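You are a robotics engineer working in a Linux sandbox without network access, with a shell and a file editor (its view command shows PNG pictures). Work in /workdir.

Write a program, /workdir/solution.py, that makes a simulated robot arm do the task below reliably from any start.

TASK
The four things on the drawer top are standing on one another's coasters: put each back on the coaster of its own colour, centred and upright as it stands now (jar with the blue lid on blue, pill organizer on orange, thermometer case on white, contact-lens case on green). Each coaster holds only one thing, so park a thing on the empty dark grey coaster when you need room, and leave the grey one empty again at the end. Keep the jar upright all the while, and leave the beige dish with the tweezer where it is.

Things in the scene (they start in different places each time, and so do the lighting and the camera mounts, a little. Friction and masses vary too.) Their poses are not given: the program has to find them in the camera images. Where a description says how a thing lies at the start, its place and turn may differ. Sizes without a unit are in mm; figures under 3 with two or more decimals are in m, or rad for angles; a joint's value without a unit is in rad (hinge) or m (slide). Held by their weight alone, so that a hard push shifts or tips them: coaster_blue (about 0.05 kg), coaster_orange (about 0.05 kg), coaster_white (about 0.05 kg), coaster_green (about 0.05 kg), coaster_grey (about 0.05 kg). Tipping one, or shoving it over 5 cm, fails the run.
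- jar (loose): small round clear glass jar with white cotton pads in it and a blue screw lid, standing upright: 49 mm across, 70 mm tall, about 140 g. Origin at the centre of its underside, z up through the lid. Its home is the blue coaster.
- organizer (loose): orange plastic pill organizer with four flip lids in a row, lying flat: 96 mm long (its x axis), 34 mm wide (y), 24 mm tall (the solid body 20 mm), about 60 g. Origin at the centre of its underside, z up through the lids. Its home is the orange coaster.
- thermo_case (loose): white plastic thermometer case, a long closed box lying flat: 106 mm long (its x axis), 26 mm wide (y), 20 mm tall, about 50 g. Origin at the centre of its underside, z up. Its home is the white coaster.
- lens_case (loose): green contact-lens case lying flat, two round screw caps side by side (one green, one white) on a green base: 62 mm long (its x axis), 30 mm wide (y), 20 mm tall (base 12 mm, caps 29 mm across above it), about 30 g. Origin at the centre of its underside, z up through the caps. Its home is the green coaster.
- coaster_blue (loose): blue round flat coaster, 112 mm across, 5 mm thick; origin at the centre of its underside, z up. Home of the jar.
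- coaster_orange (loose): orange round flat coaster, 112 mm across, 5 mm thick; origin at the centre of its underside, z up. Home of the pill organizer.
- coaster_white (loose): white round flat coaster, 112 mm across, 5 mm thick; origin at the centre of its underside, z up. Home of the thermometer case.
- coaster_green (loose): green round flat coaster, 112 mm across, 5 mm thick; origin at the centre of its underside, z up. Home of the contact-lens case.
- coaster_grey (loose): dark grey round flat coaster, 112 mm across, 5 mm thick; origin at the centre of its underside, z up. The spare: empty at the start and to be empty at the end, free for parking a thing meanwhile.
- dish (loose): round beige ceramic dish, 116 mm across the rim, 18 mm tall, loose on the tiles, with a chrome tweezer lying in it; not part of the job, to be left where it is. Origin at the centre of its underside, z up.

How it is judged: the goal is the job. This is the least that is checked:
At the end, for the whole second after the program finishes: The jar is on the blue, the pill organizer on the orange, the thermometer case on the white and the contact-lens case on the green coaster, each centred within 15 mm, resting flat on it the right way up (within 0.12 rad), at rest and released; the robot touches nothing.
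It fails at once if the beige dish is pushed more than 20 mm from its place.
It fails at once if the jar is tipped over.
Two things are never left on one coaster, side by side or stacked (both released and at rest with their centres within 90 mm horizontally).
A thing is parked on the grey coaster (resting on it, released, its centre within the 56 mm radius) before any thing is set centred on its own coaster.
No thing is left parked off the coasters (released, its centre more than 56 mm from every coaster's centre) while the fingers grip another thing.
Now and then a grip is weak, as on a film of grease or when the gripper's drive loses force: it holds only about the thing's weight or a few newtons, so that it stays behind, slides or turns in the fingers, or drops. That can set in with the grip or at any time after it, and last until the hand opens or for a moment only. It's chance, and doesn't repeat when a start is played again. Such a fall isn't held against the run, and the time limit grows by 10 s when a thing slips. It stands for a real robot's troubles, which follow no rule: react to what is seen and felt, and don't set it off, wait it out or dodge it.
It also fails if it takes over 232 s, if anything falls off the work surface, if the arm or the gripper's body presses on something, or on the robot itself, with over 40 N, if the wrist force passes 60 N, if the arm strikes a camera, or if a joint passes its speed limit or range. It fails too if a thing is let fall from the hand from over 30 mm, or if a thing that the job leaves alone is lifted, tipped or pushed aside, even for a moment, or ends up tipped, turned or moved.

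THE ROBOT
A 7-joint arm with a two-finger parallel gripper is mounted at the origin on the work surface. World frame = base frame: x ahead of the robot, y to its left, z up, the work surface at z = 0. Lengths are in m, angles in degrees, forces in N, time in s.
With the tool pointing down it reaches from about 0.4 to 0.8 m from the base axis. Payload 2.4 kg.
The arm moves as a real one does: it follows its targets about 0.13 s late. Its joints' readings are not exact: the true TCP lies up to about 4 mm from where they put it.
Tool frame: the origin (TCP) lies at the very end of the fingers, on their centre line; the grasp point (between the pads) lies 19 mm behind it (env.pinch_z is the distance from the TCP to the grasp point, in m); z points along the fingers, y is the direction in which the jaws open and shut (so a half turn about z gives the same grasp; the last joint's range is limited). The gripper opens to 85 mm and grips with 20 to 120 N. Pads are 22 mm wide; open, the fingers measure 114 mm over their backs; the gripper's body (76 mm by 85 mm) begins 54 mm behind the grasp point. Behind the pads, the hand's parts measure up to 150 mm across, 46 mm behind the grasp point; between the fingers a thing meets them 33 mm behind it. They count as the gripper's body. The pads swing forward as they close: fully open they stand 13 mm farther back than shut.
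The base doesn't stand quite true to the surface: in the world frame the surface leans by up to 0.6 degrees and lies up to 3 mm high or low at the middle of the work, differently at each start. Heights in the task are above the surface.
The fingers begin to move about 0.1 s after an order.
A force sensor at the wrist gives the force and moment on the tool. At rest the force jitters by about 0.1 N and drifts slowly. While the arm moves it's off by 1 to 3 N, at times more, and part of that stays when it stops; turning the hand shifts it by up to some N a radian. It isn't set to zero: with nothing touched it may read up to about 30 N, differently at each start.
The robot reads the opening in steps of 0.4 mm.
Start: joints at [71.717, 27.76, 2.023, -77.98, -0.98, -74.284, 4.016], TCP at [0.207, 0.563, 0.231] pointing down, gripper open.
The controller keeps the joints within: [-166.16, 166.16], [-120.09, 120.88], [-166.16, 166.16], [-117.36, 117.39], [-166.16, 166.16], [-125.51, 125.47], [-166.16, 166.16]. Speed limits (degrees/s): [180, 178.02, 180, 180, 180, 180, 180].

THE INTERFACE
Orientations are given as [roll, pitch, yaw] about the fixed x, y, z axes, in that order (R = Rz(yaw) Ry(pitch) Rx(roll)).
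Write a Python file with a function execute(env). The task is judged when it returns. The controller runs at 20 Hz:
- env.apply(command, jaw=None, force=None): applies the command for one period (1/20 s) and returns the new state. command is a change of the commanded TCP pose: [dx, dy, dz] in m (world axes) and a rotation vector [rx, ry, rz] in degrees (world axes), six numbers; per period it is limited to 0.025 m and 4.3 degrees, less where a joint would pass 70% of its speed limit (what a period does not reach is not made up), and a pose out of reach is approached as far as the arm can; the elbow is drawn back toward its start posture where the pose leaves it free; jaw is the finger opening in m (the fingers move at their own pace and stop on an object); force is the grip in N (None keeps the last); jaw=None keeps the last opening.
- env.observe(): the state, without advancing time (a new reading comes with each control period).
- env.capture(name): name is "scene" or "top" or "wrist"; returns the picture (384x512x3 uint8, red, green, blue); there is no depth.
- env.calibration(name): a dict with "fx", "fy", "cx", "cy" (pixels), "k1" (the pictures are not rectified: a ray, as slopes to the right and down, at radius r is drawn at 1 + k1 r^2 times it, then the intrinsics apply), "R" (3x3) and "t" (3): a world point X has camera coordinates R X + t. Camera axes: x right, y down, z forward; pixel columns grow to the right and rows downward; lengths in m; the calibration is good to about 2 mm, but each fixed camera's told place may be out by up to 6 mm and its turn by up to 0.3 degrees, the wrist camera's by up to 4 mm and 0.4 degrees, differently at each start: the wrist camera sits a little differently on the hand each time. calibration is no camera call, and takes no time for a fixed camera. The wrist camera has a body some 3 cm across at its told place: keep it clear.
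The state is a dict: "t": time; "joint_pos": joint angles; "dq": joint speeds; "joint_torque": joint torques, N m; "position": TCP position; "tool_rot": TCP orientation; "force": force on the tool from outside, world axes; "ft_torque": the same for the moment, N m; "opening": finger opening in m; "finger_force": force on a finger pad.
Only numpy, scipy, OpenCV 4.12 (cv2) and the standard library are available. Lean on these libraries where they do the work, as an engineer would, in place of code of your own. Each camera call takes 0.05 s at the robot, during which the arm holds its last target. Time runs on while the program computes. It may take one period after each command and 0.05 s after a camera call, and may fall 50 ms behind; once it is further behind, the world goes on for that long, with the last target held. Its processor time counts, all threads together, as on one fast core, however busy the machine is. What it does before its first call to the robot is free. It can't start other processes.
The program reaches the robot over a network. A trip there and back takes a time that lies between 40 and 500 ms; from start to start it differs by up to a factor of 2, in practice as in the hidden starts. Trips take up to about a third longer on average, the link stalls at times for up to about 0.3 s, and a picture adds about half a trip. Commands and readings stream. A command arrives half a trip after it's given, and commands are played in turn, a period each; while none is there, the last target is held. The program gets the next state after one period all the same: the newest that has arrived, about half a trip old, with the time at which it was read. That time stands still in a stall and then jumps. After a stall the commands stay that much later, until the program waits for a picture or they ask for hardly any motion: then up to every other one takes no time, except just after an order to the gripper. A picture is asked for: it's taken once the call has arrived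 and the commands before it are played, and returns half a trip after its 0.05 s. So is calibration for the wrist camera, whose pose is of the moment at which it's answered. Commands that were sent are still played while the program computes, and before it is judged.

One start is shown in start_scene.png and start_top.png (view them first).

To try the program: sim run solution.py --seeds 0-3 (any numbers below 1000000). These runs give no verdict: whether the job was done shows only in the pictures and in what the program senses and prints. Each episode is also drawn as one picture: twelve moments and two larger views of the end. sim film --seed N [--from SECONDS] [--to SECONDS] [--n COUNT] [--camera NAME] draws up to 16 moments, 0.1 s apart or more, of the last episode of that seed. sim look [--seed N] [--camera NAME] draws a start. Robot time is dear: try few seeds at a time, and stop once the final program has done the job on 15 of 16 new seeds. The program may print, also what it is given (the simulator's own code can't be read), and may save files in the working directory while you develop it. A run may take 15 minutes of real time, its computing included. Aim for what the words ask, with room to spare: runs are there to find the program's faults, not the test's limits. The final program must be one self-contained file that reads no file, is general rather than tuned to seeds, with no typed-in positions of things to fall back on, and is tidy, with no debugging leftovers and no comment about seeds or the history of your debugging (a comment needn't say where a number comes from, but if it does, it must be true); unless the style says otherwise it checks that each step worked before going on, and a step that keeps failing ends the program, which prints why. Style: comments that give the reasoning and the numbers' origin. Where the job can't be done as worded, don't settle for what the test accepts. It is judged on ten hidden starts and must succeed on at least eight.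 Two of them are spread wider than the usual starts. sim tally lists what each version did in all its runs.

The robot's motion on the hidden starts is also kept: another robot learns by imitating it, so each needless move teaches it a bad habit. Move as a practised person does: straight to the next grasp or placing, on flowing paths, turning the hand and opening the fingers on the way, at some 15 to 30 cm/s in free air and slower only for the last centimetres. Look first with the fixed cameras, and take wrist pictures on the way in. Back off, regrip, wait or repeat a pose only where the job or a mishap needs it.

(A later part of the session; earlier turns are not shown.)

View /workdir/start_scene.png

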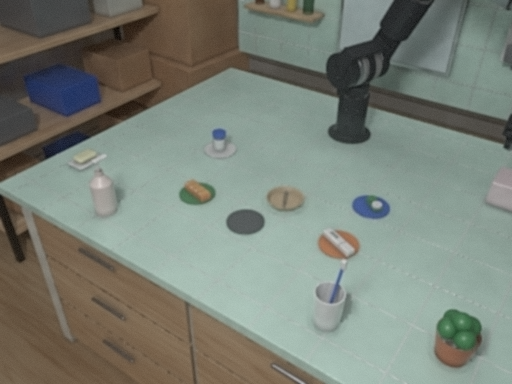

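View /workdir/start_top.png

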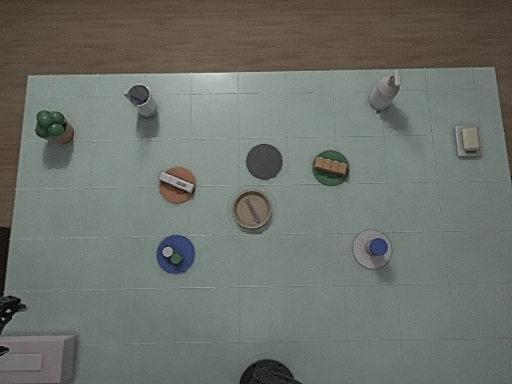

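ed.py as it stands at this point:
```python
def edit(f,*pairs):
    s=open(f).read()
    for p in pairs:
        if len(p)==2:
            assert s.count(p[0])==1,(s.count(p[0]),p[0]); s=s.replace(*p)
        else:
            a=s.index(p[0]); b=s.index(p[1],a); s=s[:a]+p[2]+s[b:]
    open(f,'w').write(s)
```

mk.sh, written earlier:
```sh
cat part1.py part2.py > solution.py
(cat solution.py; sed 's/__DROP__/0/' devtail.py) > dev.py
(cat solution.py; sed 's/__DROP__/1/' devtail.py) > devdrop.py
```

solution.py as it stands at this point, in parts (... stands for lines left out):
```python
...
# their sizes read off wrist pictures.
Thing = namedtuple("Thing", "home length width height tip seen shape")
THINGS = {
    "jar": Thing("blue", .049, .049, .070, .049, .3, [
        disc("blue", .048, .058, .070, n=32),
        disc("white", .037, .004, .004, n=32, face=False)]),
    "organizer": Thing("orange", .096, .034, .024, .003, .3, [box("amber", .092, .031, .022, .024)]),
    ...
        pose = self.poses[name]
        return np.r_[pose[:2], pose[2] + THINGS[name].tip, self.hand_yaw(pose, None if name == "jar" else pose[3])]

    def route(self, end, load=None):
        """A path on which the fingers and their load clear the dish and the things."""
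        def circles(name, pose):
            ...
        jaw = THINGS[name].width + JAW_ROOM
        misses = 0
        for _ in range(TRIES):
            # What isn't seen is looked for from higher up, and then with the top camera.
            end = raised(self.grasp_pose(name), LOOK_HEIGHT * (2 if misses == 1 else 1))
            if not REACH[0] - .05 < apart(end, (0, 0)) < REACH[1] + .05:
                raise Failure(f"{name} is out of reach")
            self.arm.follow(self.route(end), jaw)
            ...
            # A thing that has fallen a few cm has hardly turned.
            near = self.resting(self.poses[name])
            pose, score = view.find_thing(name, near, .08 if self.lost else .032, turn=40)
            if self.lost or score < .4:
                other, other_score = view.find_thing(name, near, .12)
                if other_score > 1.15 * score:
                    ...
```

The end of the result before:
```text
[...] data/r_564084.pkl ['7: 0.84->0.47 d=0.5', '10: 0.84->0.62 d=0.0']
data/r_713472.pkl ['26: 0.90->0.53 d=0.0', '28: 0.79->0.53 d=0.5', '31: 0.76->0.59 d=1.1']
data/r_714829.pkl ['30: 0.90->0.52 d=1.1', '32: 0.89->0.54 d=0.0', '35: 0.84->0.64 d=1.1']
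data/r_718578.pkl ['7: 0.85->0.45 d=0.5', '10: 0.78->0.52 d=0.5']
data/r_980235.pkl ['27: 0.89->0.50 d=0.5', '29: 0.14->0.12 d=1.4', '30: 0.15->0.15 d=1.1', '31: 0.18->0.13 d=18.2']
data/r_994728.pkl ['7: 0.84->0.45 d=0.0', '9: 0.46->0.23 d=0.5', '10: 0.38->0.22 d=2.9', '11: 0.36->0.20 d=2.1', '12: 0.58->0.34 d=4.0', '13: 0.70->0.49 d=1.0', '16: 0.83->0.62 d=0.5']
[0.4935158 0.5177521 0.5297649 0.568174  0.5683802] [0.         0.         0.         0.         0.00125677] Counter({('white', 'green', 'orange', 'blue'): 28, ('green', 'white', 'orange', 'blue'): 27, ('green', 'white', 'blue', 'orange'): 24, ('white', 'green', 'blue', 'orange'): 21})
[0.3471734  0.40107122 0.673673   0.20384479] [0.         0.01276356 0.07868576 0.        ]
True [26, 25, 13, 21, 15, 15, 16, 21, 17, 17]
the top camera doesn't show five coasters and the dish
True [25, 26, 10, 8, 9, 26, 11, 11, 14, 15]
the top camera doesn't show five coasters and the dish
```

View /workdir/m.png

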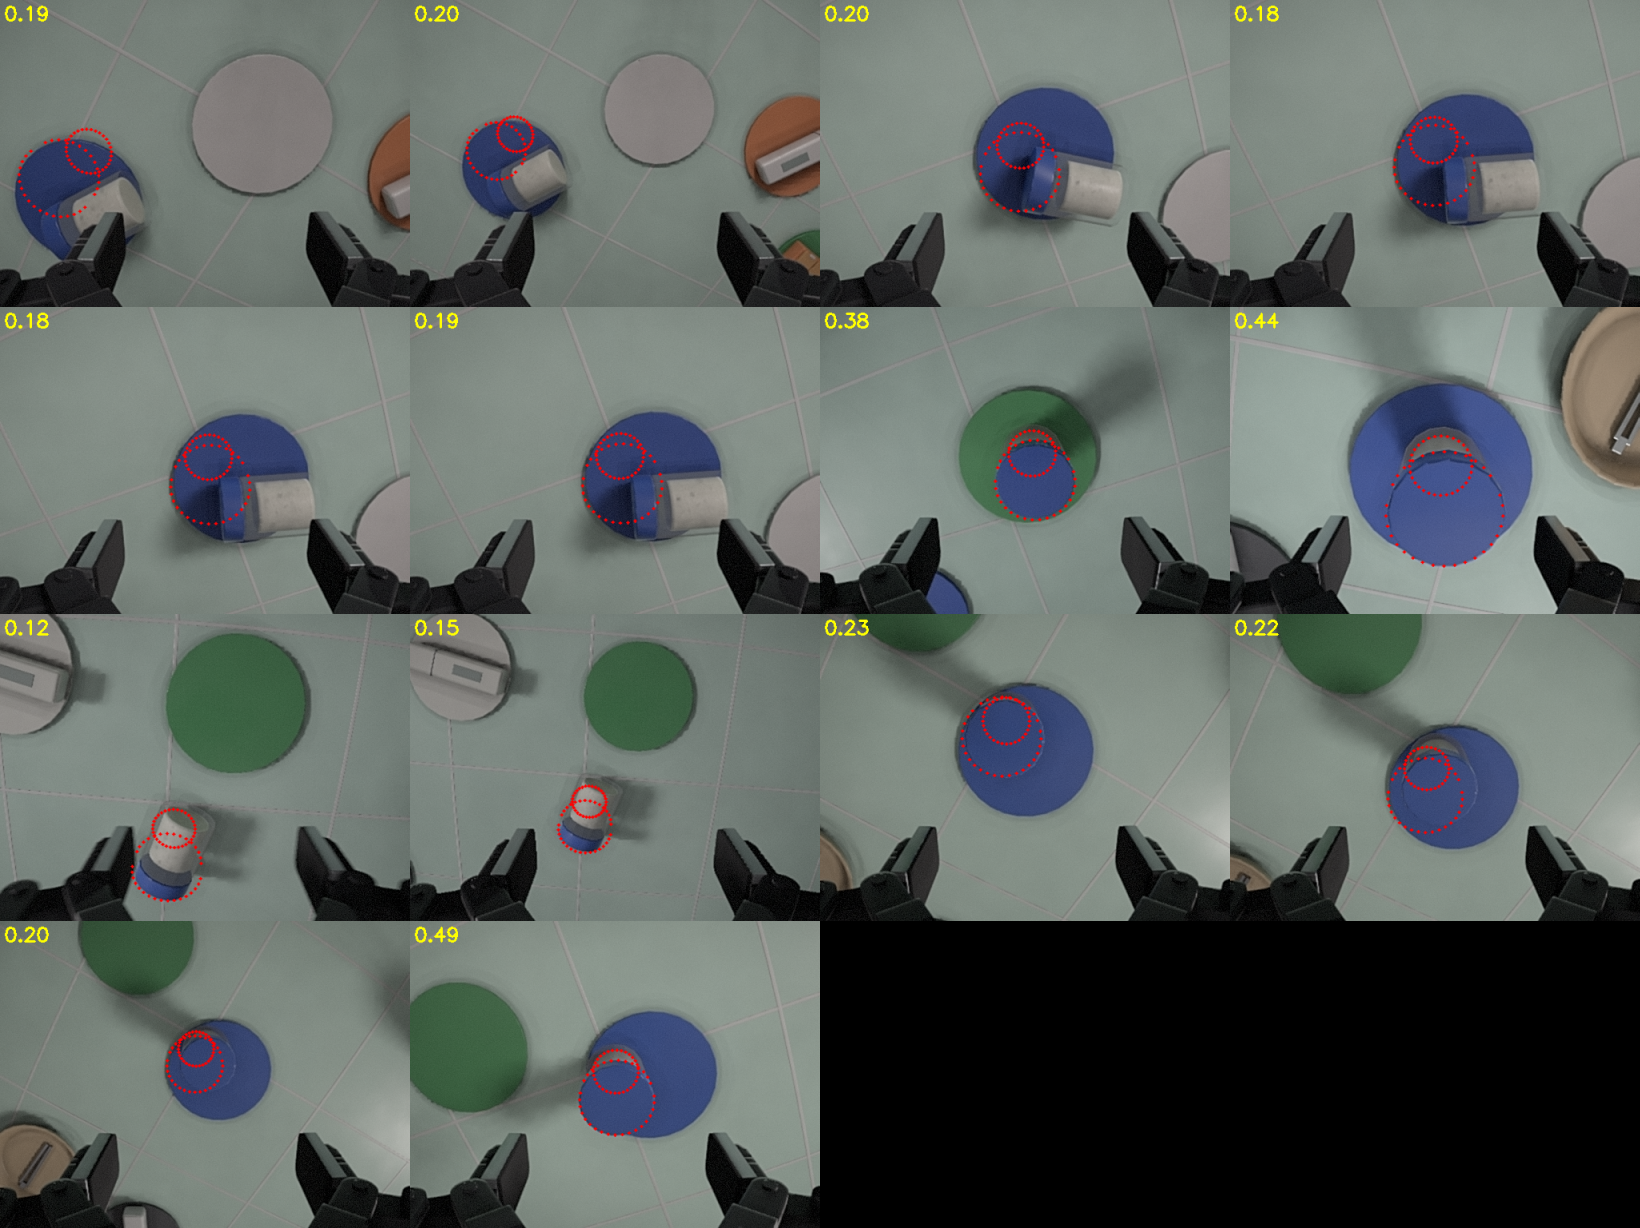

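```bash
cd /workdir; python3 - <<'E'
from ed import edit
edit('part1.py',('.049, .3, [','.049, .27, ['),('"blue", .048','"blue", .0475'))
edit('part2.py',
("            # What isn't seen is looked","            if not REACH",'''            # What isn't seen is looked for from farther off, and then with the top camera.
            end = self.viewpoint(name, far=misses == 1)
'''),
('    def route(self, end, load','''    def viewpoint(self, name, far):
        """The pose from which to look at a thing, on the way to its grasp or from far."""
        pose = raised(self.grasp_pose(name), LOOK_HEIGHT * (2 if far else 1))
        if name == "jar":  # seen at more of a slant, or the lid would hide the cotton
            pose += np.r_[turned(np.array([[.06 * far, 0]]), pose[3:])[0, 0], -.03, 0]
        return pose

    def route(self, end, load'''),
('if self.lost or score < .4:','if self.lost or score < 1.3 * THINGS[name].seen:'))
E
sh mk.sh; cat solution.py
```

```bash
cd /workdir; sed -n 300,530p solution.py; sim run dev.py --seeds 13-16 | tee out.txt;  python3 show.py $(awk '/tag/{print $2}' out.txt) | grep -E "jar|set|NONE"
```

```text
"""Put four things back on the coasters of their own colours.

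One picture from the top camera gives the layout, good to about a centimetre,
and from it the shortest order of moves.  Each move is then guided by the wrist
camera: a picture on the way in to the grasp, one on the way in to the placing,
and one each while the hand stands still anyway to close and to open.  The
opening and the pad force tell of a lost or weak grip; a lost thing is looked
for and picked up again.

Lengths are in m, angles in degrees, forces in N.  A pose is (x, y, z, yaw),
both of a thing (the centre of its underside) and of the downward-pointing TCP.
"""
from collections import namedtuple
from functools import lru_cache
from itertools import product

import cv2
import numpy as np
from scipy.optimize import least_squares, linear_sum_assignment
from scipy.spatial.transform import Rotation

cv2.setNumThreads(1)  # all threads' time counts, so more of them gain nothing


class Failure(Exception):
    """The job can't go on; the message says why."""


# ------------------------------------------------------------------ shapes

# An upright prism of one colour: outline points with their outward normals,
# points inside the top face, and the heights of its bottom and top.
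Prism = namedtuple("Prism", "colour rim normals face z0 z1")


def box(colour, length, width, z0, z1, x=0.0, face=True):
    along, across = np.linspace(-.44, .44, 10) * length, np.linspace(-.3, .3, 5) * width
    rim = [(a, s * width / 2, 0, s) for s in (-1, 1) for a in along]
    rim += [(s * length / 2, a, s, 0) for s in (-1, 1) for a in across]
    rim = np.array(rim)
    inside = np.array(list(product(along, across[::4]))) if face else np.empty((0, 2))
    return Prism(colour, rim[:, :2] + (x, 0), rim[:, 2:], inside + (x, 0), z0, z1)


def disc(colour, diameter, z0, z1, x=0.0, n=24, face=True):
    turn = np.arange(n) * 2 * np.pi / n
    normals = np.c_[np.cos(turn), np.sin(turn)]
    spokes = normals * diameter / 2
    inside = .72 * spokes[::2] if face else np.empty((0, 2))
    return Prism(colour, spokes + (x, 0), normals, inside + (x, 0), z0, z1)


# Sizes are those of the task.  tip is how far above the thing's underside the
# fingertips hold it: low on the flat things, so as to take the lens case by its
# 12 mm base, and on the jar by its lid, so that it hangs upright.
# seen is the least score that counts as finding it, above what other things reach.
# The shapes rest on what still shows on a coaster of the same colour: the jar's
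# cotton, the organizer's yellower lids and the thermometer case's dark window,
# their sizes read off wrist pictures.
Thing = namedtuple("Thing", "home length width height tip seen shape")
THINGS = {
    "jar": Thing("blue", .049, .049, .070, .049, .27, [
        disc("blue", .0475, .058, .070, n=32),
        disc("white", .037, .004, .004, n=32, face=False)]),
    "organizer": Thing("orange", .096, .034, .024, .003, .3, [box("amber", .092, .031, .022, .024)]),
    "thermo_case": Thing("white", .106, .026, .020, .003, .22, [
        box("white", .106, .026, .001, .019),
        box("dark", .030, .010, .020, .020, x=-.0185, face=False)]),
    "lens_case": Thing("green", .062, .030, .020, .003, .35, [
        box("green", .062, .030, .001, .012, face=False),
        disc("white", .029, .018, .020, x=.016, n=20),
        disc("green", .029, .018, .020, x=-.016, n=12)]),
}
COASTERS = ("blue", "orange", "white", "green", "grey")
COASTER_RADIUS, COASTER_HEIGHT = .056, .005
DISH_RADIUS, DISH_HEIGHT = .058, .018
DISCS = {name: [disc(name, 2 * COASTER_RADIUS, .002, COASTER_HEIGHT, n=64)] for name in COASTERS}
ANY_DISC = [disc("not tile", 2 * COASTER_RADIUS, .002, COASTER_HEIGHT, n=64)]


def wrap(angle, period=360):
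    return (angle + period / 2) % period - period / 2


def apart(a, b):
    """Horizontal distance between poses."""
    return np.linalg.norm(np.asarray(a)[..., :2] - np.asarray(b)[..., :2], axis=-1)


def raised(pose, height):
    return pose + np.array([0, 0, height, 0])


def on_top(coaster):
    return raised(coaster, COASTER_HEIGHT)


def turned(points, yaw):
    """Planar points (M, 2) turned by each of N yaws: (N, M, 2)."""
    z = np.exp(1j * np.radians(yaw))[:, None] * (points[:, 0] + 1j * points[:, 1])
    return np.stack([z.real, z.imag], -1)


# ------------------------------------------------------------------ vision

# Measured in sample pictures: the tiles' colour in light that makes white things
# neutral and, in that light, each colour's range of hue and least saturation
# (sheen washes colours out), and the discs' usual look from the top camera
# (red / green, blue / green, brightness).
TILE_RGB = np.float32([.905, 1, .962])
HUE_AND_SATURATION = {
    "blue": (205, 245, .20), "green": (90, 165, .16), "orange": (5, 28, .25), "amber": (26, 56, .22)}
DISC_LOOKS = {
    "blue": (.84, 1.49, .79), "orange": (1.41, .83, .94), "white": (1.0, 1.0, 1.02),
    "green": (.73, .79, .70), "grey": (.98, 1.02, .53), "dish": (1.09, .88, .87)}


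def ramp(x, middle, width):
    return np.clip((x - middle) / width + .5, 0, 1)


class View:
    """A calibrated picture in which known shapes are found by their colour and outline."""

    def __init__(self, image, cal):
        self.cal = cal
        self.R, self.t = np.asarray(cal["R"]), np.asarray(cal["t"])
        self.eye = -self.R.T @ self.t
        rgb = cv2.GaussianBlur(np.float32(image), (0, 0), .8)
        # The pale green tiles fill most of every picture and give the white balance.
        some = rgb[::6, ::6].reshape(-1, 3)
        r, g, b = some.T
        tiles = some[(g > 50) & (r < .98 * g) & (r > .75 * g) & (b < 1.05 * g)]
        self.rgb = rgb * (TILE_RGB / np.median(tiles if len(tiles) > 100 else some, axis=0))
        self.hsv = cv2.split(cv2.cvtColor(self.rgb, cv2.COLOR_RGB2HSV))
        self.likeness = lru_cache(None)(self._likeness)

    def _likeness(self, colour):
        """For each pixel, from 0 to 1, how well it has this colour."""
        h, s, v = self.hsv
        if colour in HUE_AND_SATURATION:
            h0, h1, s0 = HUE_AND_SATURATION[colour]
            return ramp(h, h0, 6) * ramp(h, h1, -6) * ramp(s, s0, .08)
        # Shadows leave the ratios between the channels alone.
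        red, blue = (self.rgb[..., i] / (self.rgb[..., 1] + 1e-3) for i in (0, 2))
        if colour == "not tile":
            tint = np.hypot(red - TILE_RGB[0], blue - TILE_RGB[2])
            return ramp(tint + .02 * ramp(v, .78, -.2), .05, .04)  # darkness helps the faint tint of grey
        neutral = ramp((red + blue) / 2, .962, .03) * ramp(s, .16, -.08)
        if colour == "white":
            return neutral * ramp(v, .5, .3)
        return neutral * ramp(v, .8, -.15)

    def project(self, xy, z):
        p = xy @ self.R[:, :2].T + z[..., None] * self.R[:, 2] + self.t
        x, y = p[..., 0] / p[..., 2], p[..., 1] / p[..., 2]
        c = self.cal
        # The radius is capped, or barrel distortion would fold far points back into view.
        bend = 1 + c["k1"] * np.minimum(x * x + y * y, 1)
        return np.float32(np.stack([c["fx"] * x * bend + c["cx"], c["fy"] * y * bend + c["cy"]], -1))

    @staticmethod
    def sample(image, pixels):
        return cv2.remap(image, pixels, None, cv2.INTER_LINEAR, borderMode=cv2.BORDER_REPLICATE)

    def shows(self, pixels):
        rows, columns = self.rgb.shape[:2]
        u, v = pixels[..., 0], pixels[..., 1]
        return (u >= 0) & (u <= columns - 1) & (v >= 0) & (v <= rows - 1)

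    def silhouette(self, prism, poses):
        """The outline as seen: the lower edge of sides that face the camera, else the upper."""
        xy = poses[:, None, :2] + turned(prism.rim, poses[:, 3])
        normals = turned(prism.normals, poses[:, 3])
        facing = np.einsum("nmk,nmk->nm", self.eye[:2] - xy, normals) > 0
        return xy, poses[:, 2:3] + np.where(facing, prism.z0, prism.z1), normals

    def fill(self, shape, poses):
        """For each pose, the share of the top faces that has the right colour."""
        shares = []
        for prism in shape:
            if len(prism.face):
                xy = poses[:, None, :2] + turned(prism.face, poses[:, 3])
                pixels = self.project(xy, poses[:, 2:3] + prism.z1)
                shares.append(np.mean(self.sample(self.likeness(prism.colour), pixels) * self.shows(pixels), 1))
        return np.min(shares, axis=0)

    def score(self, shape, poses, band):
        """Match of each pose, 0 to 1: the right colour inside, and a change across the outline.

        Plain contrast counts besides a change of colour, for a thing on its own
        coaster has only its shading to show where it ends.
        """
        edges, marked = [], 1
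        for prism in shape:
            xy, z, normals = self.silhouette(prism, poses)
            inner, outer = self.project(xy - band * normals, z), self.project(xy + band * normals, z)
            if prism.colour == "dark":
                shade = self.sample(self.hsv[2], inner) / (self.sample(self.hsv[2], outer) + 1e-3)
                marked = .2 + .8 * np.mean(np.where(self.shows(outer), ramp(shade, .9, -.15), .5), 1)
                continue
            like = self.likeness(prism.colour)
            change = np.linalg.norm(self.sample(self.rgb, inner) - self.sample(self.rgb, outer), axis=-1)
            edges.append(self.sample(like, inner) * self.shows(outer)
                         * (.65 * change / (change + .08) + .35 * (1 - self.sample(like, outer))))
        return np.mean(np.hstack(edges), 1) * self.fill(shape, poses) * marked

    def search(self, shape, near, radius, yaws=(0,)):
        """Best pose within radius of near and at its height, with its score."""
        step = .004
        span = np.arange(-round(radius / step), round(radius / step) + 1) * step
        poses = np.stack(np.meshgrid(span, span, 0, yaws), -1).reshape(-1, 4) + near
        # Colour alone is cheap and weeds out most poses (remap takes under 32768 rows).
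        fill = np.concatenate([self.fill(shape, poses[i:i + 30000]) for i in range(0, len(poses), 30000)])
        best = np.argsort(-fill)[:4000]
        poses = poses[best[fill[best] >= .75 * fill.max()]]
        pose = poses[np.argmax(self.score(shape, poses, step))]
        nudges = np.array(list(product((0, -1, 1), (0, -1, 1), (0,), (0, -1, 1) if len(yaws) > 1 else (0,))))
        blur = 1.5 * np.linalg.norm(self.eye - pose[:3]) / self.cal["fx"]  # an edge is some 3 pixels wide
        for size in (2, 2, 1, 1, .5, .5):
            poses = pose + nudges * size * np.array([.001, .001, 0, 1.5])
            scores = self.score(shape, poses, max(blur, .0015, .0015 * size))
            pose = poses[np.argmax(scores)]
        return pose, scores.max()

    def find_thing(self, name, near, radius, turn=180):
        """Search for a thing within radius of near, and within turn of its yaw."""
        if name == "jar":
            yaws = [0]
        else:
            yaws = np.arange(-min(turn, 90), min(turn + 1, 90), 10)
            if name != "organizer":  # the others' two ends differ
                yaws = np.r_[yaws, yaws + 180]
        return self.search(THINGS[name].shape, near, radius, yaws)

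    def patches(self, colour, diameter, height, count):
        """The best round patches of a colour, with none of it around them, within the arm's reach."""
        step = .004
        xy = np.stack(np.meshgrid(np.arange(0, .92, step), np.arange(-.8, .8, step)), -1)
        pixels = self.project(xy, np.array(height))
        span = np.arange(-20, 21) * step
        outside = np.hypot(*np.meshgrid(span, span)) - diameter / 2
        patch, ring = outside < 0, (outside > 0) & (outside < .016)
        match = cv2.filter2D(self.sample(self.likeness(colour), pixels), -1, patch / patch.sum() - ring / ring.sum())
        match[(np.abs(apart(xy, (0, 0)) - .6) > .25) | ~self.shows(pixels)] = -1
        for _ in range(count):
            peak = np.unravel_index(np.argmax(match), match.shape)
            yield np.r_[xy[peak], 0, 0]
            match[apart(xy, xy[peak]) < .9 * diameter] = -1

    def measure_coaster(self, name, near, radius):
        """A coaster's pose from its rim, whose apparent size gives the height; None if unclear."""
        prism, = DISCS[name]
        pose, _ = self.search(DISCS[name], near, radius)
        like = self.likeness(name)
        for reach in (.005, .003):
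            xy, z, normals = (a[0] for a in self.silhouette(prism, pose[None]))
            offsets = np.linspace(-reach, reach, 41)
            lines = self.project(xy[:, None] + offsets[:, None] * normals[:, None], z[:, None])
            slope = np.linalg.norm(np.gradient(self.sample(self.rgb, lines), axis=1), axis=-1)
            # The rim is the steepest change close to where the coaster's colour ends.
            colour = self.sample(like, lines)
            end = (colour.mean(1, keepdims=True) * 2 - 1) * reach
            slope = cv2.blur(slope, (5, 1)) * (np.abs(offsets - end) < .0012)
            edge = lines[np.arange(len(xy)), np.argmax(slope, 1)]
            beyond = self.sample(self.hsv[2], lines)[:, -1]  # dark where a finger hides the rim
            good = (colour[:, 3] > .5) & (colour[:, -4] < .3) & (beyond > .5) & self.shows(lines).all(1)
            if good.mean() < .3:
                return None
            across = (lines[:, -1] - lines[:, 0])[good]
            across /= np.linalg.norm(across, axis=1, keepdims=True)

            # Pixels that the outline moves per metre of shift: linear over a few mm.
            def outline(shift):
                return np.sum((self.project(xy[good] + shift[:2], z[good] + shift[2]) - edge[good]) * across, 1)
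            miss = outline(np.zeros(3))
            gain = np.array([outline(.001 * axis) - miss for axis in np.eye(3)], float).T
            fit = least_squares(lambda mm: miss + gain @ mm, np.zeros(3), jac=lambda mm: gain.copy(),
                                loss="soft_l1", f_scale=.4, xtol=1e-3)
            pose[:3] += fit.x / 1000
        return pose if np.median(np.abs(fit.fun)) < 1 else None


# Where the open fingertips (inner face, end) appear from the camera's told
# place: the mean over 100 mountings.  85 mm over their gap gives their depth.
FINGERTIP_PIXELS = np.array([[140.7, 264.7], [389.3, 264.7]])
FINGERTIP_DEPTH = .144


def mount_error(image, cal):
    """What to add to camera coordinates so that the open fingers are where this picture has them."""
    down, right = np.gradient(cv2.GaussianBlur(np.float32(image[..., 1]), (0, 0), 1))

    def peak(profile):
        i = np.argmax(profile[1:-1]) + 1
        a, b, c = profile[i - 1:i + 2]
        return i + np.clip(.5 * (a - c) / (a - 2 * b + c - 1e-6), -.5, .5)

    tips = []
    for (u0, v0), side in zip(np.int32(FINGERTIP_PIXELS.round()), (-1, 1)):
        def inner_face(row):
            return u0 - 25 + peak(-side * right[row - 5:row + 6, u0 - 25:u0 + 26].mean(0))
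        column = round(inner_face(v0 + 32)) + 11 * side
< truncated lines 304-541 >
...ame].home) for name in astray if THINGS[name].home not in stands_on.values()]
    options = []
    for name, goal in moves or [(name, "grey") for name in astray]:
        source = poses[stands_on[name]]
        length, rest = plan({**stands_on, name: goal}, poses, poses[goal])
        length += apart(hand, source) + apart(source, poses[goal])
        length += name == "jar"  # it alone can tip, so it isn't the one to handle twice
        options.append((length, [(name, goal)] + rest))
    return min(options)


def pattern_shift(before, after):
    """Rows by which the edges in a pattern have moved; infinite if it no longer looks the same."""
    reach = 12
    before, after = (np.gradient(p, axis=0)[:, None] for p in (before, after))
    match = cv2.matchTemplate(np.pad(after, ((reach, reach), (0, 0), (0, 0))), before, cv2.TM_CCOEFF_NORMED).ravel()
    shift = abs(np.argmax(match) - reach)
    return shift if shift < reach and match.max() > .5 else np.inf


class Job:
    def __init__(self, env):
        self.env = env
        self.poses, self.stands_on = survey(self.top_view())
        self.arm = Arm(env)
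        self.start = self.arm.pose
        self.measured = set()  # coasters that the wrist camera has seen
        self.lost = False      # whether the thing being moved has left the hand unseen

    def run(self):
        for name, goal in plan(self.stands_on, self.poses, self.arm.pose)[1]:
            self.move(name, goal)
        self.arm.follow(self.arm.pose + np.outer(ease(LOOK_HEIGHT / CLIMB_SPEED), (0, 0, LOOK_HEIGHT, 0)))

    def move(self, name, goal):
        for _ in range(TRIES):
            try:
                if self.approach(name) != goal:
                    self.place(name, goal, self.grasp(name))
                print(f"{name} is on {goal}, {1000 * apart(self.poses[name], self.poses[goal]):.1f} mm from its centre")
                return
            except Mishap as mishap:
                print(f"{name}: {mishap}")
        raise Failure(f"{name} isn't on the {goal} coaster after {TRIES} tries")

    def top_view(self):
        return View(self.env.capture("top"), self.env.calibration("top"))

    def coaster_near(self, pose):
        return min(COASTERS, key=lambda name: apart(self.poses[name], pose))

    def remeasure(self, view, coaster):
        """Update a coaster, for a grip can drag it and a fall shove it.  False if it isn't seen."""
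        old = self.poses[coaster]
        for radius in (.032, .072):
            pose = view.measure_coaster(coaster, old, radius)
            # The surface's lean and height and the arm's error add up to some 12 mm at most.
            if pose is not None and abs(pose[2]) < .015:
                break
        else:
            return False
        if not self.measured:  # the top camera's error is much the same all over
            self.poses = {name: other + (pose - old) for name, other in self.poses.items()}
        if coaster in self.measured:  # heights are good to about 1 mm: average them
            pose[2] = old[2] + .6 * np.clip(pose[2] - old[2], -.003, .003)
        self.poses[coaster] = pose
        self.measured.add(coaster)
        return True

    def ground(self, pose):
        """Height of the surface at a place, from the nearest of the measured coasters."""
        known = np.array([self.poses[name] for name in self.measured or COASTERS])
        return np.average(known[:, 2], weights=(apart(known, pose) + .01) ** -2)

    def resting(self, pose):
        """The pose at the height it rests at; at a coaster's if a finger could come down on one."""
        on_coaster = apart(pose, self.poses[self.coaster_near(pose)]) < COASTER_RADIUS + .04
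        return np.r_[pose[:2], self.ground(pose) + (COASTER_HEIGHT if on_coaster else .001), pose[3]]

    def hand_yaw(self, place, along=None):
        """The yaw within the wrist's range that takes least turning, if need be along a thing."""
        radial, now = bearing(place), self.arm.pose[3]
        if along is None:
            return np.clip(now, radial - WRIST_RANGE, radial + WRIST_RANGE)
        yaws = radial + wrap(along - radial, 180) + np.array([-180, 0, 180])
        return min(yaws[np.abs(yaws - radial) <= WRIST_RANGE], key=lambda yaw: abs(yaw - now))

    def grasp_pose(self, name):
        pose = self.poses[name]
        return np.r_[pose[:2], pose[2] + THINGS[name].tip, self.hand_yaw(pose, None if name == "jar" else pose[3])]

    def viewpoint(self, name, far):
        """The pose from which to look at a thing, on the way to its grasp or from far."""
        pose = raised(self.grasp_pose(name), LOOK_HEIGHT * (2 if far else 1))
        if name == "jar":  # seen at more of a slant, or the lid would hide the cotton
            pose += np.r_[turned(np.array([[.06 * far, 0]]), pose[3:])[0, 0], -.03, 0]
        return pose

    def route(self, end, load=None):
        """A path on which the fingers and their load clear the dish and the things."""
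        def circles(name, pose):
            """Centres and radius of up to three circles that cover a thing."""
            thing = THINGS[name]
            spine = np.outer(np.unique(np.array([-.5, 0, .5]) * (thing.length - thing.width)), (1, 0))
            return pose[:2] + turned(spine, pose[3:])[0], max(.7 * thing.width, .024)

        # The fingers take up some 45 mm from the TCP, their knuckles 65 mm at the height of the jar's lid.
        parts = [(np.zeros(2), .045)]
        if load:
            for yaw in {self.arm.pose[3], end[3]}:
                centres, radius = circles(load, np.r_[0, 0, 0, yaw])
                parts += [(centre, radius) for centre in centres]
        solids = [(self.poses["dish"][:2], DISH_RADIUS, DISH_HEIGHT + .005)]  # with the tweezer
        for name in THINGS.keys() - {load}:
            centres, radius = circles(name, self.poses[name])
            solids += [(centre, radius + .02 * (name == "jar"), THINGS[name].height + COASTER_HEIGHT)
                       for centre in centres]
        obstacles = np.array([(*(centre - offset), radius + own + .012, self.ground(centre) + height)
                              for centre, radius, height in solids for offset, own in parts])
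        if not load:
            return self.arm.route(end, obstacles)
        # A load travels low, so that it would land upright, but with the fingertips
        # above where its top would then be, so that they wouldn't push it along.
        thing = THINGS[load]
        level = self.arm.pose[2] + thing.height - thing.tip + .001, end[2] + TUCK + .001
        return self.arm.route(end, obstacles, JAR_SPEED if load == "jar" else CARRY_SPEED, thing.tip, level)

    def approach(self, name):
        """Bring the open hand over a thing and measure it; returns the coaster it is centred on, if any."""
        jaw = THINGS[name].width + JAW_ROOM
        misses = 0
        for _ in range(TRIES):
            # What isn't seen is looked for from farther off, and then with the top camera.
            end = self.viewpoint(name, far=misses == 1)
            if not REACH[0] - .05 < apart(end, (0, 0)) < REACH[1] + .05:
                raise Failure(f"{name} is out of reach")
            self.arm.follow(self.route(end), jaw)
            view = self.arm.look()
            coaster = self.coaster_near(end)
            coaster_seen = self.remeasure(view, coaster)
            # A thing that has fallen a few cm has hardly turned.
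            near = self.resting(self.poses[name])
            pose, score = view.find_thing(name, near, .08 if self.lost else .032, turn=40)
            if self.lost or score < 1.3 * THINGS[name].seen:
                other, other_score = view.find_thing(name, near, .12)
                if other_score > 1.15 * score:
                    pose, score = other, other_score
            if score < THINGS[name].seen:
                misses += 1
                if misses == 2:
                    self.find_from_above(name)
                continue
            self.poses[name] = view.find_thing(name, self.resting(pose), .004, turn=10)[0]
            self.lost = False
            # A small correction is made on the way down; a large one is worth a second look.
            grasp = self.grasp_pose(name)
            if apart(grasp, end) < .035 and abs(wrap(grasp[3] - end[3], 180)) < 25:
                return coaster if coaster_seen and apart(grasp, self.poses[coaster]) < CENTRED else None
        raise Failure(f"{name} can't be found standing upright")

    def find_from_above(self, name):
        """Clear the top camera's view and look for a lost thing all over the surface."""
        self.arm.follow(self.route(self.start))
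        view, thing = self.top_view(), THINGS[name]
        places = view.patches(thing.shape[-1].colour, thing.width, thing.height, 6)
        pose, score = max((view.find_thing(name, near, .04) for near in places), key=lambda found: found[1])
        if score < THINGS[name].seen:
            raise Failure(f"{name} can't be found standing upright")
        self.poses[name] = self.resting(pose)

    def holding(self, name):
        """Whether the opening fits the thing's width; the pads give by up to 2.5 mm."""
        return abs(self.arm.state["opening"] - THINGS[name].width) < .006

    def weak(self):
        return self.arm.state["finger_force"] < .6 * GRIP

    def strip(self, view, name):
        """The pixels along a held thing's middle.  The seams, caps or lid in them move if it slides or turns."""
        thing, hand = THINGS[name], self.arm.measured()
        ends = hand[:2] + turned(np.array([[1, 0], [-1, 0]]) * (thing.length / 2 - .005), hand[3:])[0]
        (u, first), (_, last) = np.int32(view.project(ends, hand[2] - thing.tip + thing.height * np.array([.2, .8])))
        return np.s_[first:last, u - 12:u + 13]

    def grasp(self, name):
        """Go down on a thing and grip it."""
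        arm, thing = self.arm, THINGS[name]
        end = self.grasp_pose(name)
        end[3] = arm.pose[3] + wrap(end[3] - arm.pose[3], 180)
        free = arm.state["force"][2]
        if not arm.follow(arm.descent(end), until=lambda: arm.state["force"][2] - free > BUMP):
            raise Mishap("the fingers met something on the way down")
        for _ in range(2):
            arm.hold(8, jaw=0)  # 0.1 s to start and 0.2 s to close, with a margin
            view = arm.look(settle=0)
            if not self.holding(name):
                if not arm.wait_for(lambda: self.holding(name)):
                    self.release(name)
                    raise Mishap("the fingers didn't close on it")
                view = arm.look(settle=0)
            if not self.weak():
                break
            print(f"{name}: the grip is weak, taking hold again")
            arm.hold(6, jaw=thing.width + JAW_ROOM)
        else:
            raise Mishap("the grip stays weak")
        coaster = self.coaster_near(end)
        self.remeasure(view, coaster)
        # Away from a coaster's middle the thing's height is a guess, and so is its place in the hand.
        level = apart(end, self.poses[coaster]) < .035
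        strip = self.strip(view, name)
        return Hold(arm.state["position"][2] - self.resting(end)[2], 0 if level else .005, strip, view.rgb[strip].mean(1))

    def release(self, name):
        """Open the hand; returns a picture taken when it is open."""
        arm, width = self.arm, THINGS[name].width
        arm.hold(5, jaw=width + JAW_ROOM)
        view = arm.look(settle=0)
        if not arm.wait_for(lambda: arm.state["opening"] > width + .01):
            raise Failure("the hand doesn't open")
        return view

    def place(self, name, goal, hold):
        """Carry the held thing to a coaster, set it down in the middle and check it."""
        arm, thing = self.arm, THINGS[name]
        yaw = self.hand_yaw(self.poses[goal])
        arrival = thing.height - thing.tip - TUCK

        def target():
            return np.r_[raised(on_top(self.poses[goal]), hold.hang)[:3], yaw]

        def check_hold():
            if not self.holding(name):
                self.poses[name], self.lost = self.resting(arm.last_held), True
                if arm.state["finger_force"] > 1:  # caught by a corner: let go before rising
                    arm.hold(3, jaw=thing.width + JAW_ROOM)
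                raise Mishap("slipped out of the fingers")

        arm.follow(self.route(raised(target(), arrival), name), until=lambda: not self.holding(name), brake=True)
        check_hold()
        view = arm.look()
        check_hold()

        coaster_seen = self.remeasure(view, goal)
        # Touch-down comes within about 2 mm of where it is expected; the heavy jar's often earlier.
        doubt = hold.doubt + (.004 if name == "jar" else .002) + (0 if goal in self.measured else .005)
        shift = pattern_shift(hold.pattern, view.rgb[hold.strip].mean(1))
        if shift > 1:
            print(f"{name}: moved in the fingers, feeling for the coaster")
            # A row is 0.8 mm of sliding, or a turn that lowers an end by 2 % of the length.
            doubt += .02 * thing.length * shift
        self.set_down(target(), min(doubt, arrival))

        view = self.release(name)
        coaster_seen |= self.remeasure(view, goal)
        self.poses[name] = self.resting(arm.pose)
        pose, score = view.find_thing(name, self.poses[name], .024, turn=0)
        # From so near the picture holds only part of a thing, so it scores lower.
        # One that was held askew may still be rocking, so it is allowed less.
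        allowed = CENTRED * (.6 if hold.doubt or shift > 1 else 1)
        if not coaster_seen or score < thing.seen / 2 or apart(pose, self.poses[goal]) > allowed:
            raise Mishap(f"not seen in the middle of the {goal} coaster")
        self.poses[name] = pose

    def set_down(self, end, doubt):
        """Lower the load, creeping from doubt above end until the coaster is felt or end is just passed."""
        arm = self.arm
        free = arm.state["force"][2]

        def touching():
            creeping = arm.state["position"][2] < end[2] + doubt + .003
            return arm.state["force"][2] - free > (TOUCH if creeping else BUMP)

        # The arm pushes up to 15 N a mm, so the target may sink only 1.3 mm before the touch is reported.
        creep = .0013 / arm.delay
        heights = [arm.pose[2] - end[2]]
        while heights[-1] > -min(doubt / 2, .005):
            speed = min(.03 * len(heights), creep + 7 * max(heights[-1] - doubt, 0))
            heights.append(heights[-1] - speed * PERIOD)
        path = arm.pose + np.outer(padded(ease(apart(end, arm.pose) / CLIMB_SPEED, .3), len(heights) - 1), end - arm.pose)
        path[:, 2] = end[2] + heights[1:]
        if not arm.follow(path, until=touching):
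            arm.step(np.r_[arm.pose[:2], arm.state["position"][2] + .0005, arm.pose[3]])


def execute(env):
    try:
        Job(env).run()
    except Failure as failure:
        print(f"Stopped: {failure}")
```

```text
    for (u0, v0), side in zip(np.int32(FINGERTIP_PIXELS.round()), (-1, 1)):
        def inner_face(row):
            return u0 - 25 + peak(-side * right[row - 5:row + 6, u0 - 25:u0 + 26].mean(0))
        column = round(inner_face(v0 + 32)) + 11 * side
        v = v0 - 18 + peak(-down[v0 - 18:v0 + 19, column - 4:column + 5].mean(1))
        tips.append((inner_face(round(v) + 25), v))

    K = np.array([[cal["fx"], 0, cal["cx"]], [0, cal["fy"], cal["cy"]], [0, 0, 1]])
    told, seen = (cv2.undistortPoints(np.float64(p)[:, None], K, np.array([cal["k1"], 0, 0, 0]))[:, 0]
                  for p in (FINGERTIP_PIXELS, tips))
    depth = FINGERTIP_DEPTH * apart(*told) / apart(*seen)
    error = depth * np.r_[seen.mean(0), 1] - FINGERTIP_DEPTH * np.r_[told.mean(0), 1]
    # 4 mm and 0.4 degrees explain 5 mm at most: much more is a misreading.
    return error if np.abs(error).max() < .007 else np.zeros(3)


def survey(view):
    """From the top camera: the poses of coasters, dish and things, and the coaster under each thing."""
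    # Clutter makes patches too, but only the discs end at their rim all the way round.
    discs = np.array([view.search(ANY_DISC, near, .008)[0]
                      for near in view.patches("not tile", 2 * COASTER_RADIUS, COASTER_HEIGHT, 9)])

    def ring(image, scale):
        return view.sample(image, view.project(discs[:, None, :2] + scale * ANY_DISC[0].rim, np.array(COASTER_HEIGHT)))

    roundness = np.percentile(ring(view.likeness("not tile"), .85) - ring(view.likeness("not tile"), 1.2), 35, axis=1)
    best = np.argsort(-roundness)[:6]
    if roundness[best[-1]] < .25:
        raise Failure("the top camera doesn't show five coasters and the dish")
    discs = discs[best]

    # Naming all six at once needs no thresholds.  Brightness varies most, so it counts half.
    rgb = np.median(ring(view.rgb, .78), axis=1)
    looks = np.c_[rgb[:, [0, 2]] / rgb[:, 1:2], rgb.max(1)]
    misfit = np.log(np.array(list(DISC_LOOKS.values()))[:, None] / looks) * (1, 1, .5)
    _, columns = linear_sum_assignment(np.sum(misfit ** 2, -1))
    poses = {name: discs[column] for name, column in zip(DISC_LOOKS, columns)}

    # Likewise the things: one to each coloured coaster, and none on its own.
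    homes = [thing.home for thing in THINGS.values()]
    found = [[(None, -10) if coaster == thing.home else view.find_thing(name, on_top(poses[coaster]), .028)
              for coaster in homes] for name, thing in THINGS.items()]
    _, columns = linear_sum_assignment([[score for _, score in row] for row in found], maximize=True)
    stands_on = {}
    for name, row, column in zip(THINGS, found, columns):
        poses[name], stands_on[name] = row[column][0], homes[column]
    return poses, stands_on


# ------------------------------------------------------------------ motion

PERIOD = .05
SPEED, CLIMB_SPEED = .27, .16   # of the empty hand in free air
TURN_SPEED = 70                 # the controller allows 86 degrees/s
REACH = (.42, .78)              # 2 cm inside what the arm reaches pointing down
WRIST_RANGE = 125               # of yaw from the radial direction; the last joint has 166
GRIP = 24                       # ample for 140 g, yet a thing pressed down slides before the wrist's limit
BUMP = 12                       # well above the force sensor's error in motion
TOUCH = 2.5                     # above its error while creeping


class Mishap(Exception):
    """A step didn't work, but can be tried again."""


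def ease(seconds, ramp_seconds=.5):
    """Progress from 0 to 1, a period apart: seconds at full speed, smoothed at both ends."""
    speed = np.convolve(np.ones(max(1, int(np.ceil(seconds / PERIOD)))),
                        np.hanning(round(ramp_seconds / PERIOD) + 2)[1:-1])
    return np.cumsum(speed) / speed.sum()


def padded(values, count):
    return np.pad(values, (0, max(0, count - len(values))), mode="edge")[:count]


def bearing(pose):
    return np.degrees(np.arctan2(pose[1], pose[0]))


class Arm:
    """The commanded pose, the newest readings, and the wrist camera."""

    def __init__(self, env):
        self.env = env
        asked = env.observe()["t"]
        self.cal = env.calibration("wrist")
        self.state = env.observe()
        # From a command to the reading of its effect: a trip over the network and the arm's lag.
        self.delay = np.clip(self.state["t"] - asked, .05, .7) + .15
        self.pose = self.measured()
        self.lean = np.zeros(2)     # of the hand from the vertical, still to be righted
        self.last_held = self.pose  # where the fingers last felt a thing
        R, t = np.asarray(self.cal["R"]), np.asarray(self.cal["t"])
        self.mount_R = R @ self.rotation()
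        self.mount_t = R @ self.pose[:3] + t + mount_error(env.capture("wrist"), self.cal)

    def measured(self):
        return np.r_[self.state["position"], self.state["tool_rot"][2]]

    def rotation(self):
        return Rotation.from_euler("xyz", self.state["tool_rot"], degrees=True).as_matrix()

    def step(self, pose, jaw=None):
        change = pose - self.pose
        righting = -np.clip(self.lean, -.3, .3)
        self.state = self.env.apply([*change[:3], *righting, change[3]], jaw=jaw, force=None if jaw is None else GRIP)
        self.pose, self.lean = np.array(pose), self.lean + righting
        if self.state["finger_force"] > 1 and self.state["opening"] > .02:
            self.last_held = self.measured()

    def hold(self, periods, jaw=None):
        for i in range(periods):
            self.step(self.pose, None if i else jaw)

    def wait_for(self, condition):
        """Give the readings time to show a condition, a stall of the link included."""
        for _ in range(round((self.delay + .5) / PERIOD)):
            if condition():
                return True
            self.hold(1)
        return condition()

    def follow(self, path, jaw=None, until=lambda: False, brake=False):
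        """Play a path, setting the jaw half way along.  False if cut short by until()."""
        for i, pose in enumerate(path):
            velocity = pose - self.pose
            self.step(pose, jaw if i == len(path) // 2 else None)
            if until():
                for share in (.85, .65, .45, .25, .1) if brake else ():
                    self.step(self.pose + share * velocity)
                return False
        return True

    def descent(self, end):
        """A path down to a pose, done with the sideways correction early and gentle at the end."""
        change = end - self.pose
        sideways = ease(max(apart(end, self.pose) / CLIMB_SPEED, abs(change[3]) / TURN_SPEED), .3)
        down = 1 - (1 - ease(max(abs(change[2]) / .15, len(sideways) * PERIOD - .15), .4)) ** 1.5
        progress = np.tile(padded(sideways, len(down))[:, None], 4)
        progress[:, 2] = down
        return self.pose + progress * change

    def route(self, end, obstacles, speed=SPEED, hang=0, level=(-1, -1)):
        """A flowing path to a pose: up, across and down, each blending into the next.

        obstacles holds rows of x, y, the distance to keep, and the height of the
        top.  hang is how far a load reaches below the TCP, and level the TCP's
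        least height on leaving and on arriving.  A load is swung round an
        obstacle where that is only a little longer than climbing over it.
        """
        start = self.pose
        chord = (end - start)[:2]
        side = np.array([-chord[1], chord[0]])
        u = np.linspace(0, 1, 41)[:, None]

        def overlap(xy):
            gap = np.hypot(xy[..., :1] - obstacles[:, 0], xy[..., 1:] - obstacles[:, 1])
            return np.maximum(obstacles[:, 2] - gap, 0)

        def floor(overlaps):
            return np.max(np.where(overlaps > 0, obstacles[:, 3] + hang + .016, -1), axis=-1)

        bows = np.linspace(-.48, .48, 13)
        tracks = np.array([start[:2] + u * chord + 3 * u * (1 - u) * ((1 - u) * a + u * b) * side
                           for a, b in product(bows, bows)])
        strides = np.linalg.norm(np.diff(tracks, axis=1), axis=-1)
        radius = apart(tracks, (0, 0))
        cost = strides.sum(1) + 30 * np.abs(radius - np.clip(radius, *REACH)).max(1)
        deepest = overlap(tracks).max(1)
        cost += 2 * np.maximum(floor(deepest) - max(start[2], end[2], *level), 0)
        if hang:
            cost += 2 * deepest.max(1)
        best = np.argmin(cost)
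        along = np.r_[0, np.cumsum(strides[best])]
        progress = ease(max(along[-1] / speed, abs(end[3] - start[3]) / TURN_SPEED), .6)
        xy = np.array([np.interp(progress * along[-1], along, c) for c in tracks[best].T]).T

        clear = floor(overlap(xy))
        lowest = np.maximum(clear, np.interp(progress, (0, 1), level))
        peak = max(lowest.max() + .003, start[2], end[2])

        def climb(z, need, seconds):
            """Heights from z to the peak, and the periods by which they must lead the way across."""
            heights = z + (peak - z) * ease(max((peak - z) / CLIMB_SPEED, seconds), .4)
            return heights, next(lead for lead in range(len(heights))
                                 if np.all(padded(heights[lead:], len(need)) >= need - 1e-6))

        up, before = climb(start[2], np.where(apart(xy, start) > .003, lowest, -1), 0)
        # The way down is a climb in reverse, as drawn out as the obstacles allow.
        need = np.select([apart(xy, end) > .015, apart(xy, end) > .003], [lowest, clear], -1)[::-1]
        down, after = min((climb(end[2], need, share * along[-1] / speed) for share in (.9, .6, .4, .2, 0)),
                          key=lambda option: option[1])
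        count = max(before + len(xy) + after, len(up), len(down))
        z = padded(up, count) + padded(down, count)[::-1] - peak
        z[-1] = end[2]
        across = np.c_[xy, start[3] + progress * (end[3] - start[3])]
        across = np.pad(across, ((before, count - before - len(xy)), (0, 0)), mode="edge")
        return np.insert(across, 2, z, axis=1)

    def look(self, settle=2):
        """A wrist picture, after settle periods in which the arm catches up with its target."""
        self.hold(settle)
        image = self.env.capture("wrist")
        self.state = self.env.observe()
        if self.astray() and not self.wait_for(lambda: not self.astray()):
            # The controller has cut commands short and won't make them up: go on from here.
            self.pose = self.pose + self.error()
            self.lean = np.degrees(np.cross((0, 0, -1), self.rotation()[:, 2]))[:2]
        R = self.mount_R @ self.rotation().T
        return View(image, dict(self.cal, R=R, t=self.mount_t - R @ self.state["position"]))

    def error(self):
        error = self.measured() - self.pose
        return np.r_[error[:3], wrap(error[3])]

    def astray(self):
        return np.any(np.abs(self.error()) > (.004, .004, .003, 2))


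# ------------------------------------------------------------------ the job

LOOK_HEIGHT = .08    # above the grasp: from here the wrist camera sees the whole coaster
JAW_ROOM = .03       # opening beyond a thing's width
CENTRED = .008       # about half of the 15 mm allowed
TRIES = 5
CARRY_SPEED, JAR_SPEED = .22, .18
# A carry ends with the fingertips this far below where the load's top will be: a
# load lost after that stays between the pads, and they can't come down on it.
TUCK = .003

seed 13: ran (68.42 s, 0.47 s of it while the program computed)
  peaks (forces smoothed over 0.04 s; joint_speed as a share of its limit): {'wrist_N': 20.8, 'joint_speed': 0.39}
  printed:
    tag 817634
    organizer is on grey, 0.3 mm from its centre
    lens_case: slipped out of the fingers
    lens_case is on green, 1.0 mm from its centre
    organizer is on orange, 1.4 mm from its centre
    thermo_case is on grey, 0.6 mm from its centre
    jar is on blue, 0.5 mm from its centre
    thermo_case is on white, 2.4 mm from its centre
seed 14: ran (65.38 s, 0.3 s of it while the program computed)
  peaks (forces smoothed over 0.04 s; joint_speed as a share of its limit): {'wrist_N': 16.61, 'joint_speed': 0.44}
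  printed:
    tag 816998
    lens_case: moved in the fingers, feeling for the coaster
    lens_case is on grey, 0.8 mm from its centre
    organizer is on orange, 3.6 mm from its centre
    lens_case is on green, 0.3 mm from its centre
    thermo_case is on grey, 0.4 mm from its centre
    jar is on blue, 1.9 mm from its centre
    thermo_case is on white, 0.9 mm from its centre
seed 15: ran (68.55 s, 0.3 s of it while the program computed)
  peaks (forces smoothed over 0.04 s; joint_speed as a share of its limit): {'wrist_N': 17.52, 'joint_speed': 0.42}
  printed:
    tag 817991
    organizer is on grey, 5.8 mm from its centre
    lens_case is on green, 1.7 mm from its centre
    organizer is on orange, 4.8 mm from its centre
    thermo_case is on grey, 0.6 mm from its centre
    jar: moved in the fingers, feeling for the coaster
    jar is on blue, 2.4 mm from its centre
    thermo_case is on white, 0.6 mm from its centre
seed 16: ran (65.08 s, 0.3 s of it while the program computed)
  peaks (forces smoothed over 0.04 s; joint_speed as a share of its limit): {'wrist_N': 26.05, 'joint_speed': 0.24}
  printed:
    tag 817002
    lens_case is on grey, 0.4 mm from its centre
    organizer is on orange, 2.0 mm from its centre
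    lens_case is on green, 1.7 mm from its centre
    thermo_case is on grey, 2.1 mm from its centre
    jar is on blue, 1.5 mm from its centre
    thermo_case is on white, 0.8 mm from its centre
seed 13 drawn, picture: /workdir/pics/film_24_13.png
seed 14 drawn, picture: /workdir/pics/film_24_14.png
seed 15 drawn, picture: /workdir/pics/film_24_15.png
seed 16 drawn, picture: /workdir/pics/film_24_16.png
4 run
3 t=7.6 op=0.0337 ff=16 | grey d=[-1.7 -4.3 -1.7] | shift 0 | set n=28 dz=0.7 fmax=2.1
9 t=21.9 op=0.0294 ff=24 | green d=[0.1 0.3 0.1] | shift 0 | set n=27 dz=0.5 fmax=0.2
13 t=31.2 op=0.0334 ff=24 | orange d=[-0.2 -0.  -0.3] | shift 0 | set n=28 dz=0.9 fmax=21.1
17 t=40.8 op=0.0255 ff=25 | grey d=[-0.7  1.5  0. ] | shift 0 | set n=26 dz=0.8 fmax=11.8
19 t=46.7 op=0.0790 ff=0 | white d=[-5.9  3.  -5.1] | jar d=[-4.5  1.5  0.   0. ] sc=0.51 
21 t=51.7 op=0.0477 ff=25 | blue d=[ 0.2 -0.5 -0.3] | shift 0 | set n=45 dz=-0.4 fmax=2.0
22 t=54.6 op=0.0790 ff=0 | blue d=[0.  0.6 0.5] | jar d=[0.5 0.5 0.  0. ] sc=0.59 
25 t=63.8 op=0.0258 ff=10 | white d=[-0.1  0.6 -0.3] | shift 0 | set n=27 dz=0.9 fmax=2.0
3 t=9.8 op=0.0291 ff=24 | grey d=[-12.2   1.5   3. ] | shift 2 | set n=50 dz=-0.2 fmax=10.1
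7 t=19.9 op=0.0334 ff=24 | orange d=[-0.9  1.8  0. ] | shift 0 | set n=26 dz=2.3 fmax=15.1
11 t=29.9 op=0.0294 ff=19 | green d=[ 0.5 -0.5 -0.5] | shift 0 | set n=28 dz=0.9 fmax=0.6
15 t=38.1 op=0.0255 ff=24 | grey d=[-0.6 -0.7 -0.1] | shift 0 | set n=28 dz=0.8 fmax=3.3
17 t=43.9 op=0.0790 ff=0 | white d=[-6.2  0.3 -1.3] | jar d=[-4.5  2.5  0.   0. ] sc=0.54 
19 t=49.8 op=0.0477 ff=25 | blue d=[ 0.5 -0.1  0.4] | shift 0 | set n=46 dz=0.1 fmax=2.0
20 t=52.7 op=0.0790 ff=0 | blue d=[-0.6 -0.1 -0. ] | jar d=[1. 1. 0. 0.] sc=0.58 
23 t=61.0 op=0.0255 ff=24 | white d=[0.4 0.5 0.1] | shift 0 | set n=27 dz=1.1 fmax=9.9
3 t=8.7 op=0.0334 ff=24 | grey NONE| grey NONE| shift 0 | set n=80 dz=-1.4 fmax=1.0
7 t=22.5 op=0.0291 ff=24 | green d=[ 1.1  1.1 -0.8] | shift 0 | set n=30 dz=1.2 fmax=0.6
11 t=32.3 op=0.0334 ff=24 | orange d=[-0.9 -1.1 -0.5] | shift 0 | set n=31 dz=0.8 fmax=1.1
15 t=41.7 op=0.0255 ff=24 | grey d=[ 0.8 -0.3  0.6] | shift 1 | set n=29 dz=1.3 fmax=0.5
17 t=46.6 op=0.0790 ff=0 | white d=[-0.3 -5.6 -2.8] | jar d=[ 3. -2.  0.  0.] sc=0.54 
19 t=52.2 op=0.0477 ff=25 | blue d=[-0.7 -0.6 -1.1] | shift 4 | set n=61 dz=2.9 fmax=12.5
20 t=56.2 op=0.0790 ff=0 | blue d=[0.4 0.1 1.3] | jar d=[0.  2.5 0.  0. ] sc=0.56 
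23 t=63.7 op=0.0255 ff=24 | white d=[-1.1  1.5  0.2] | shift 0 | set n=31 dz=1.2 fmax=9.8
3 t=8.3 op=0.0294 ff=25 | grey d=[-5.3 -1.3  0.7] | shift 0 | set n=30 dz=1.0 fmax=0.7
7 t=19.8 op=0.0334 ff=25 | orange d=[-0.2 -0.6 -0.2] | shift 0 | set n=25 dz=2.0 fmax=12.0
11 t=30.0 op=0.0291 ff=24 | green d=[ 0.8  0.8 -0.6] | shift 0 | set n=30 dz=0.8 fmax=0.7
15 t=39.6 op=0.0255 ff=24 | grey d=[ 0.4 -0.3  0. ] | shift 0 | set n=30 dz=0.6 fmax=4.2
17 t=45.0 op=0.0790 ff=0 | white d=[-6.7 -1.6  1.7] | jar d=[-4. -3.  0.  0.] sc=0.52 
19 t=48.8 op=0.0477 ff=25 | blue d=[ 0.8  0.6 -0.5] | shift 0 | set n=51 dz=-0.1 fmax=3.1
20 t=52.1 op=0.0790 ff=0 | blue d=[-0.5 -0.7  0.1] | jar d=[0.5 0.5 0.  0. ] sc=0.60 
23 t=60.2 op=0.0255 ff=24 | white d=[ 0.2  0.1 -0.1] | shift 0 | set n=31 dz=0.9 fmax=26.8
```

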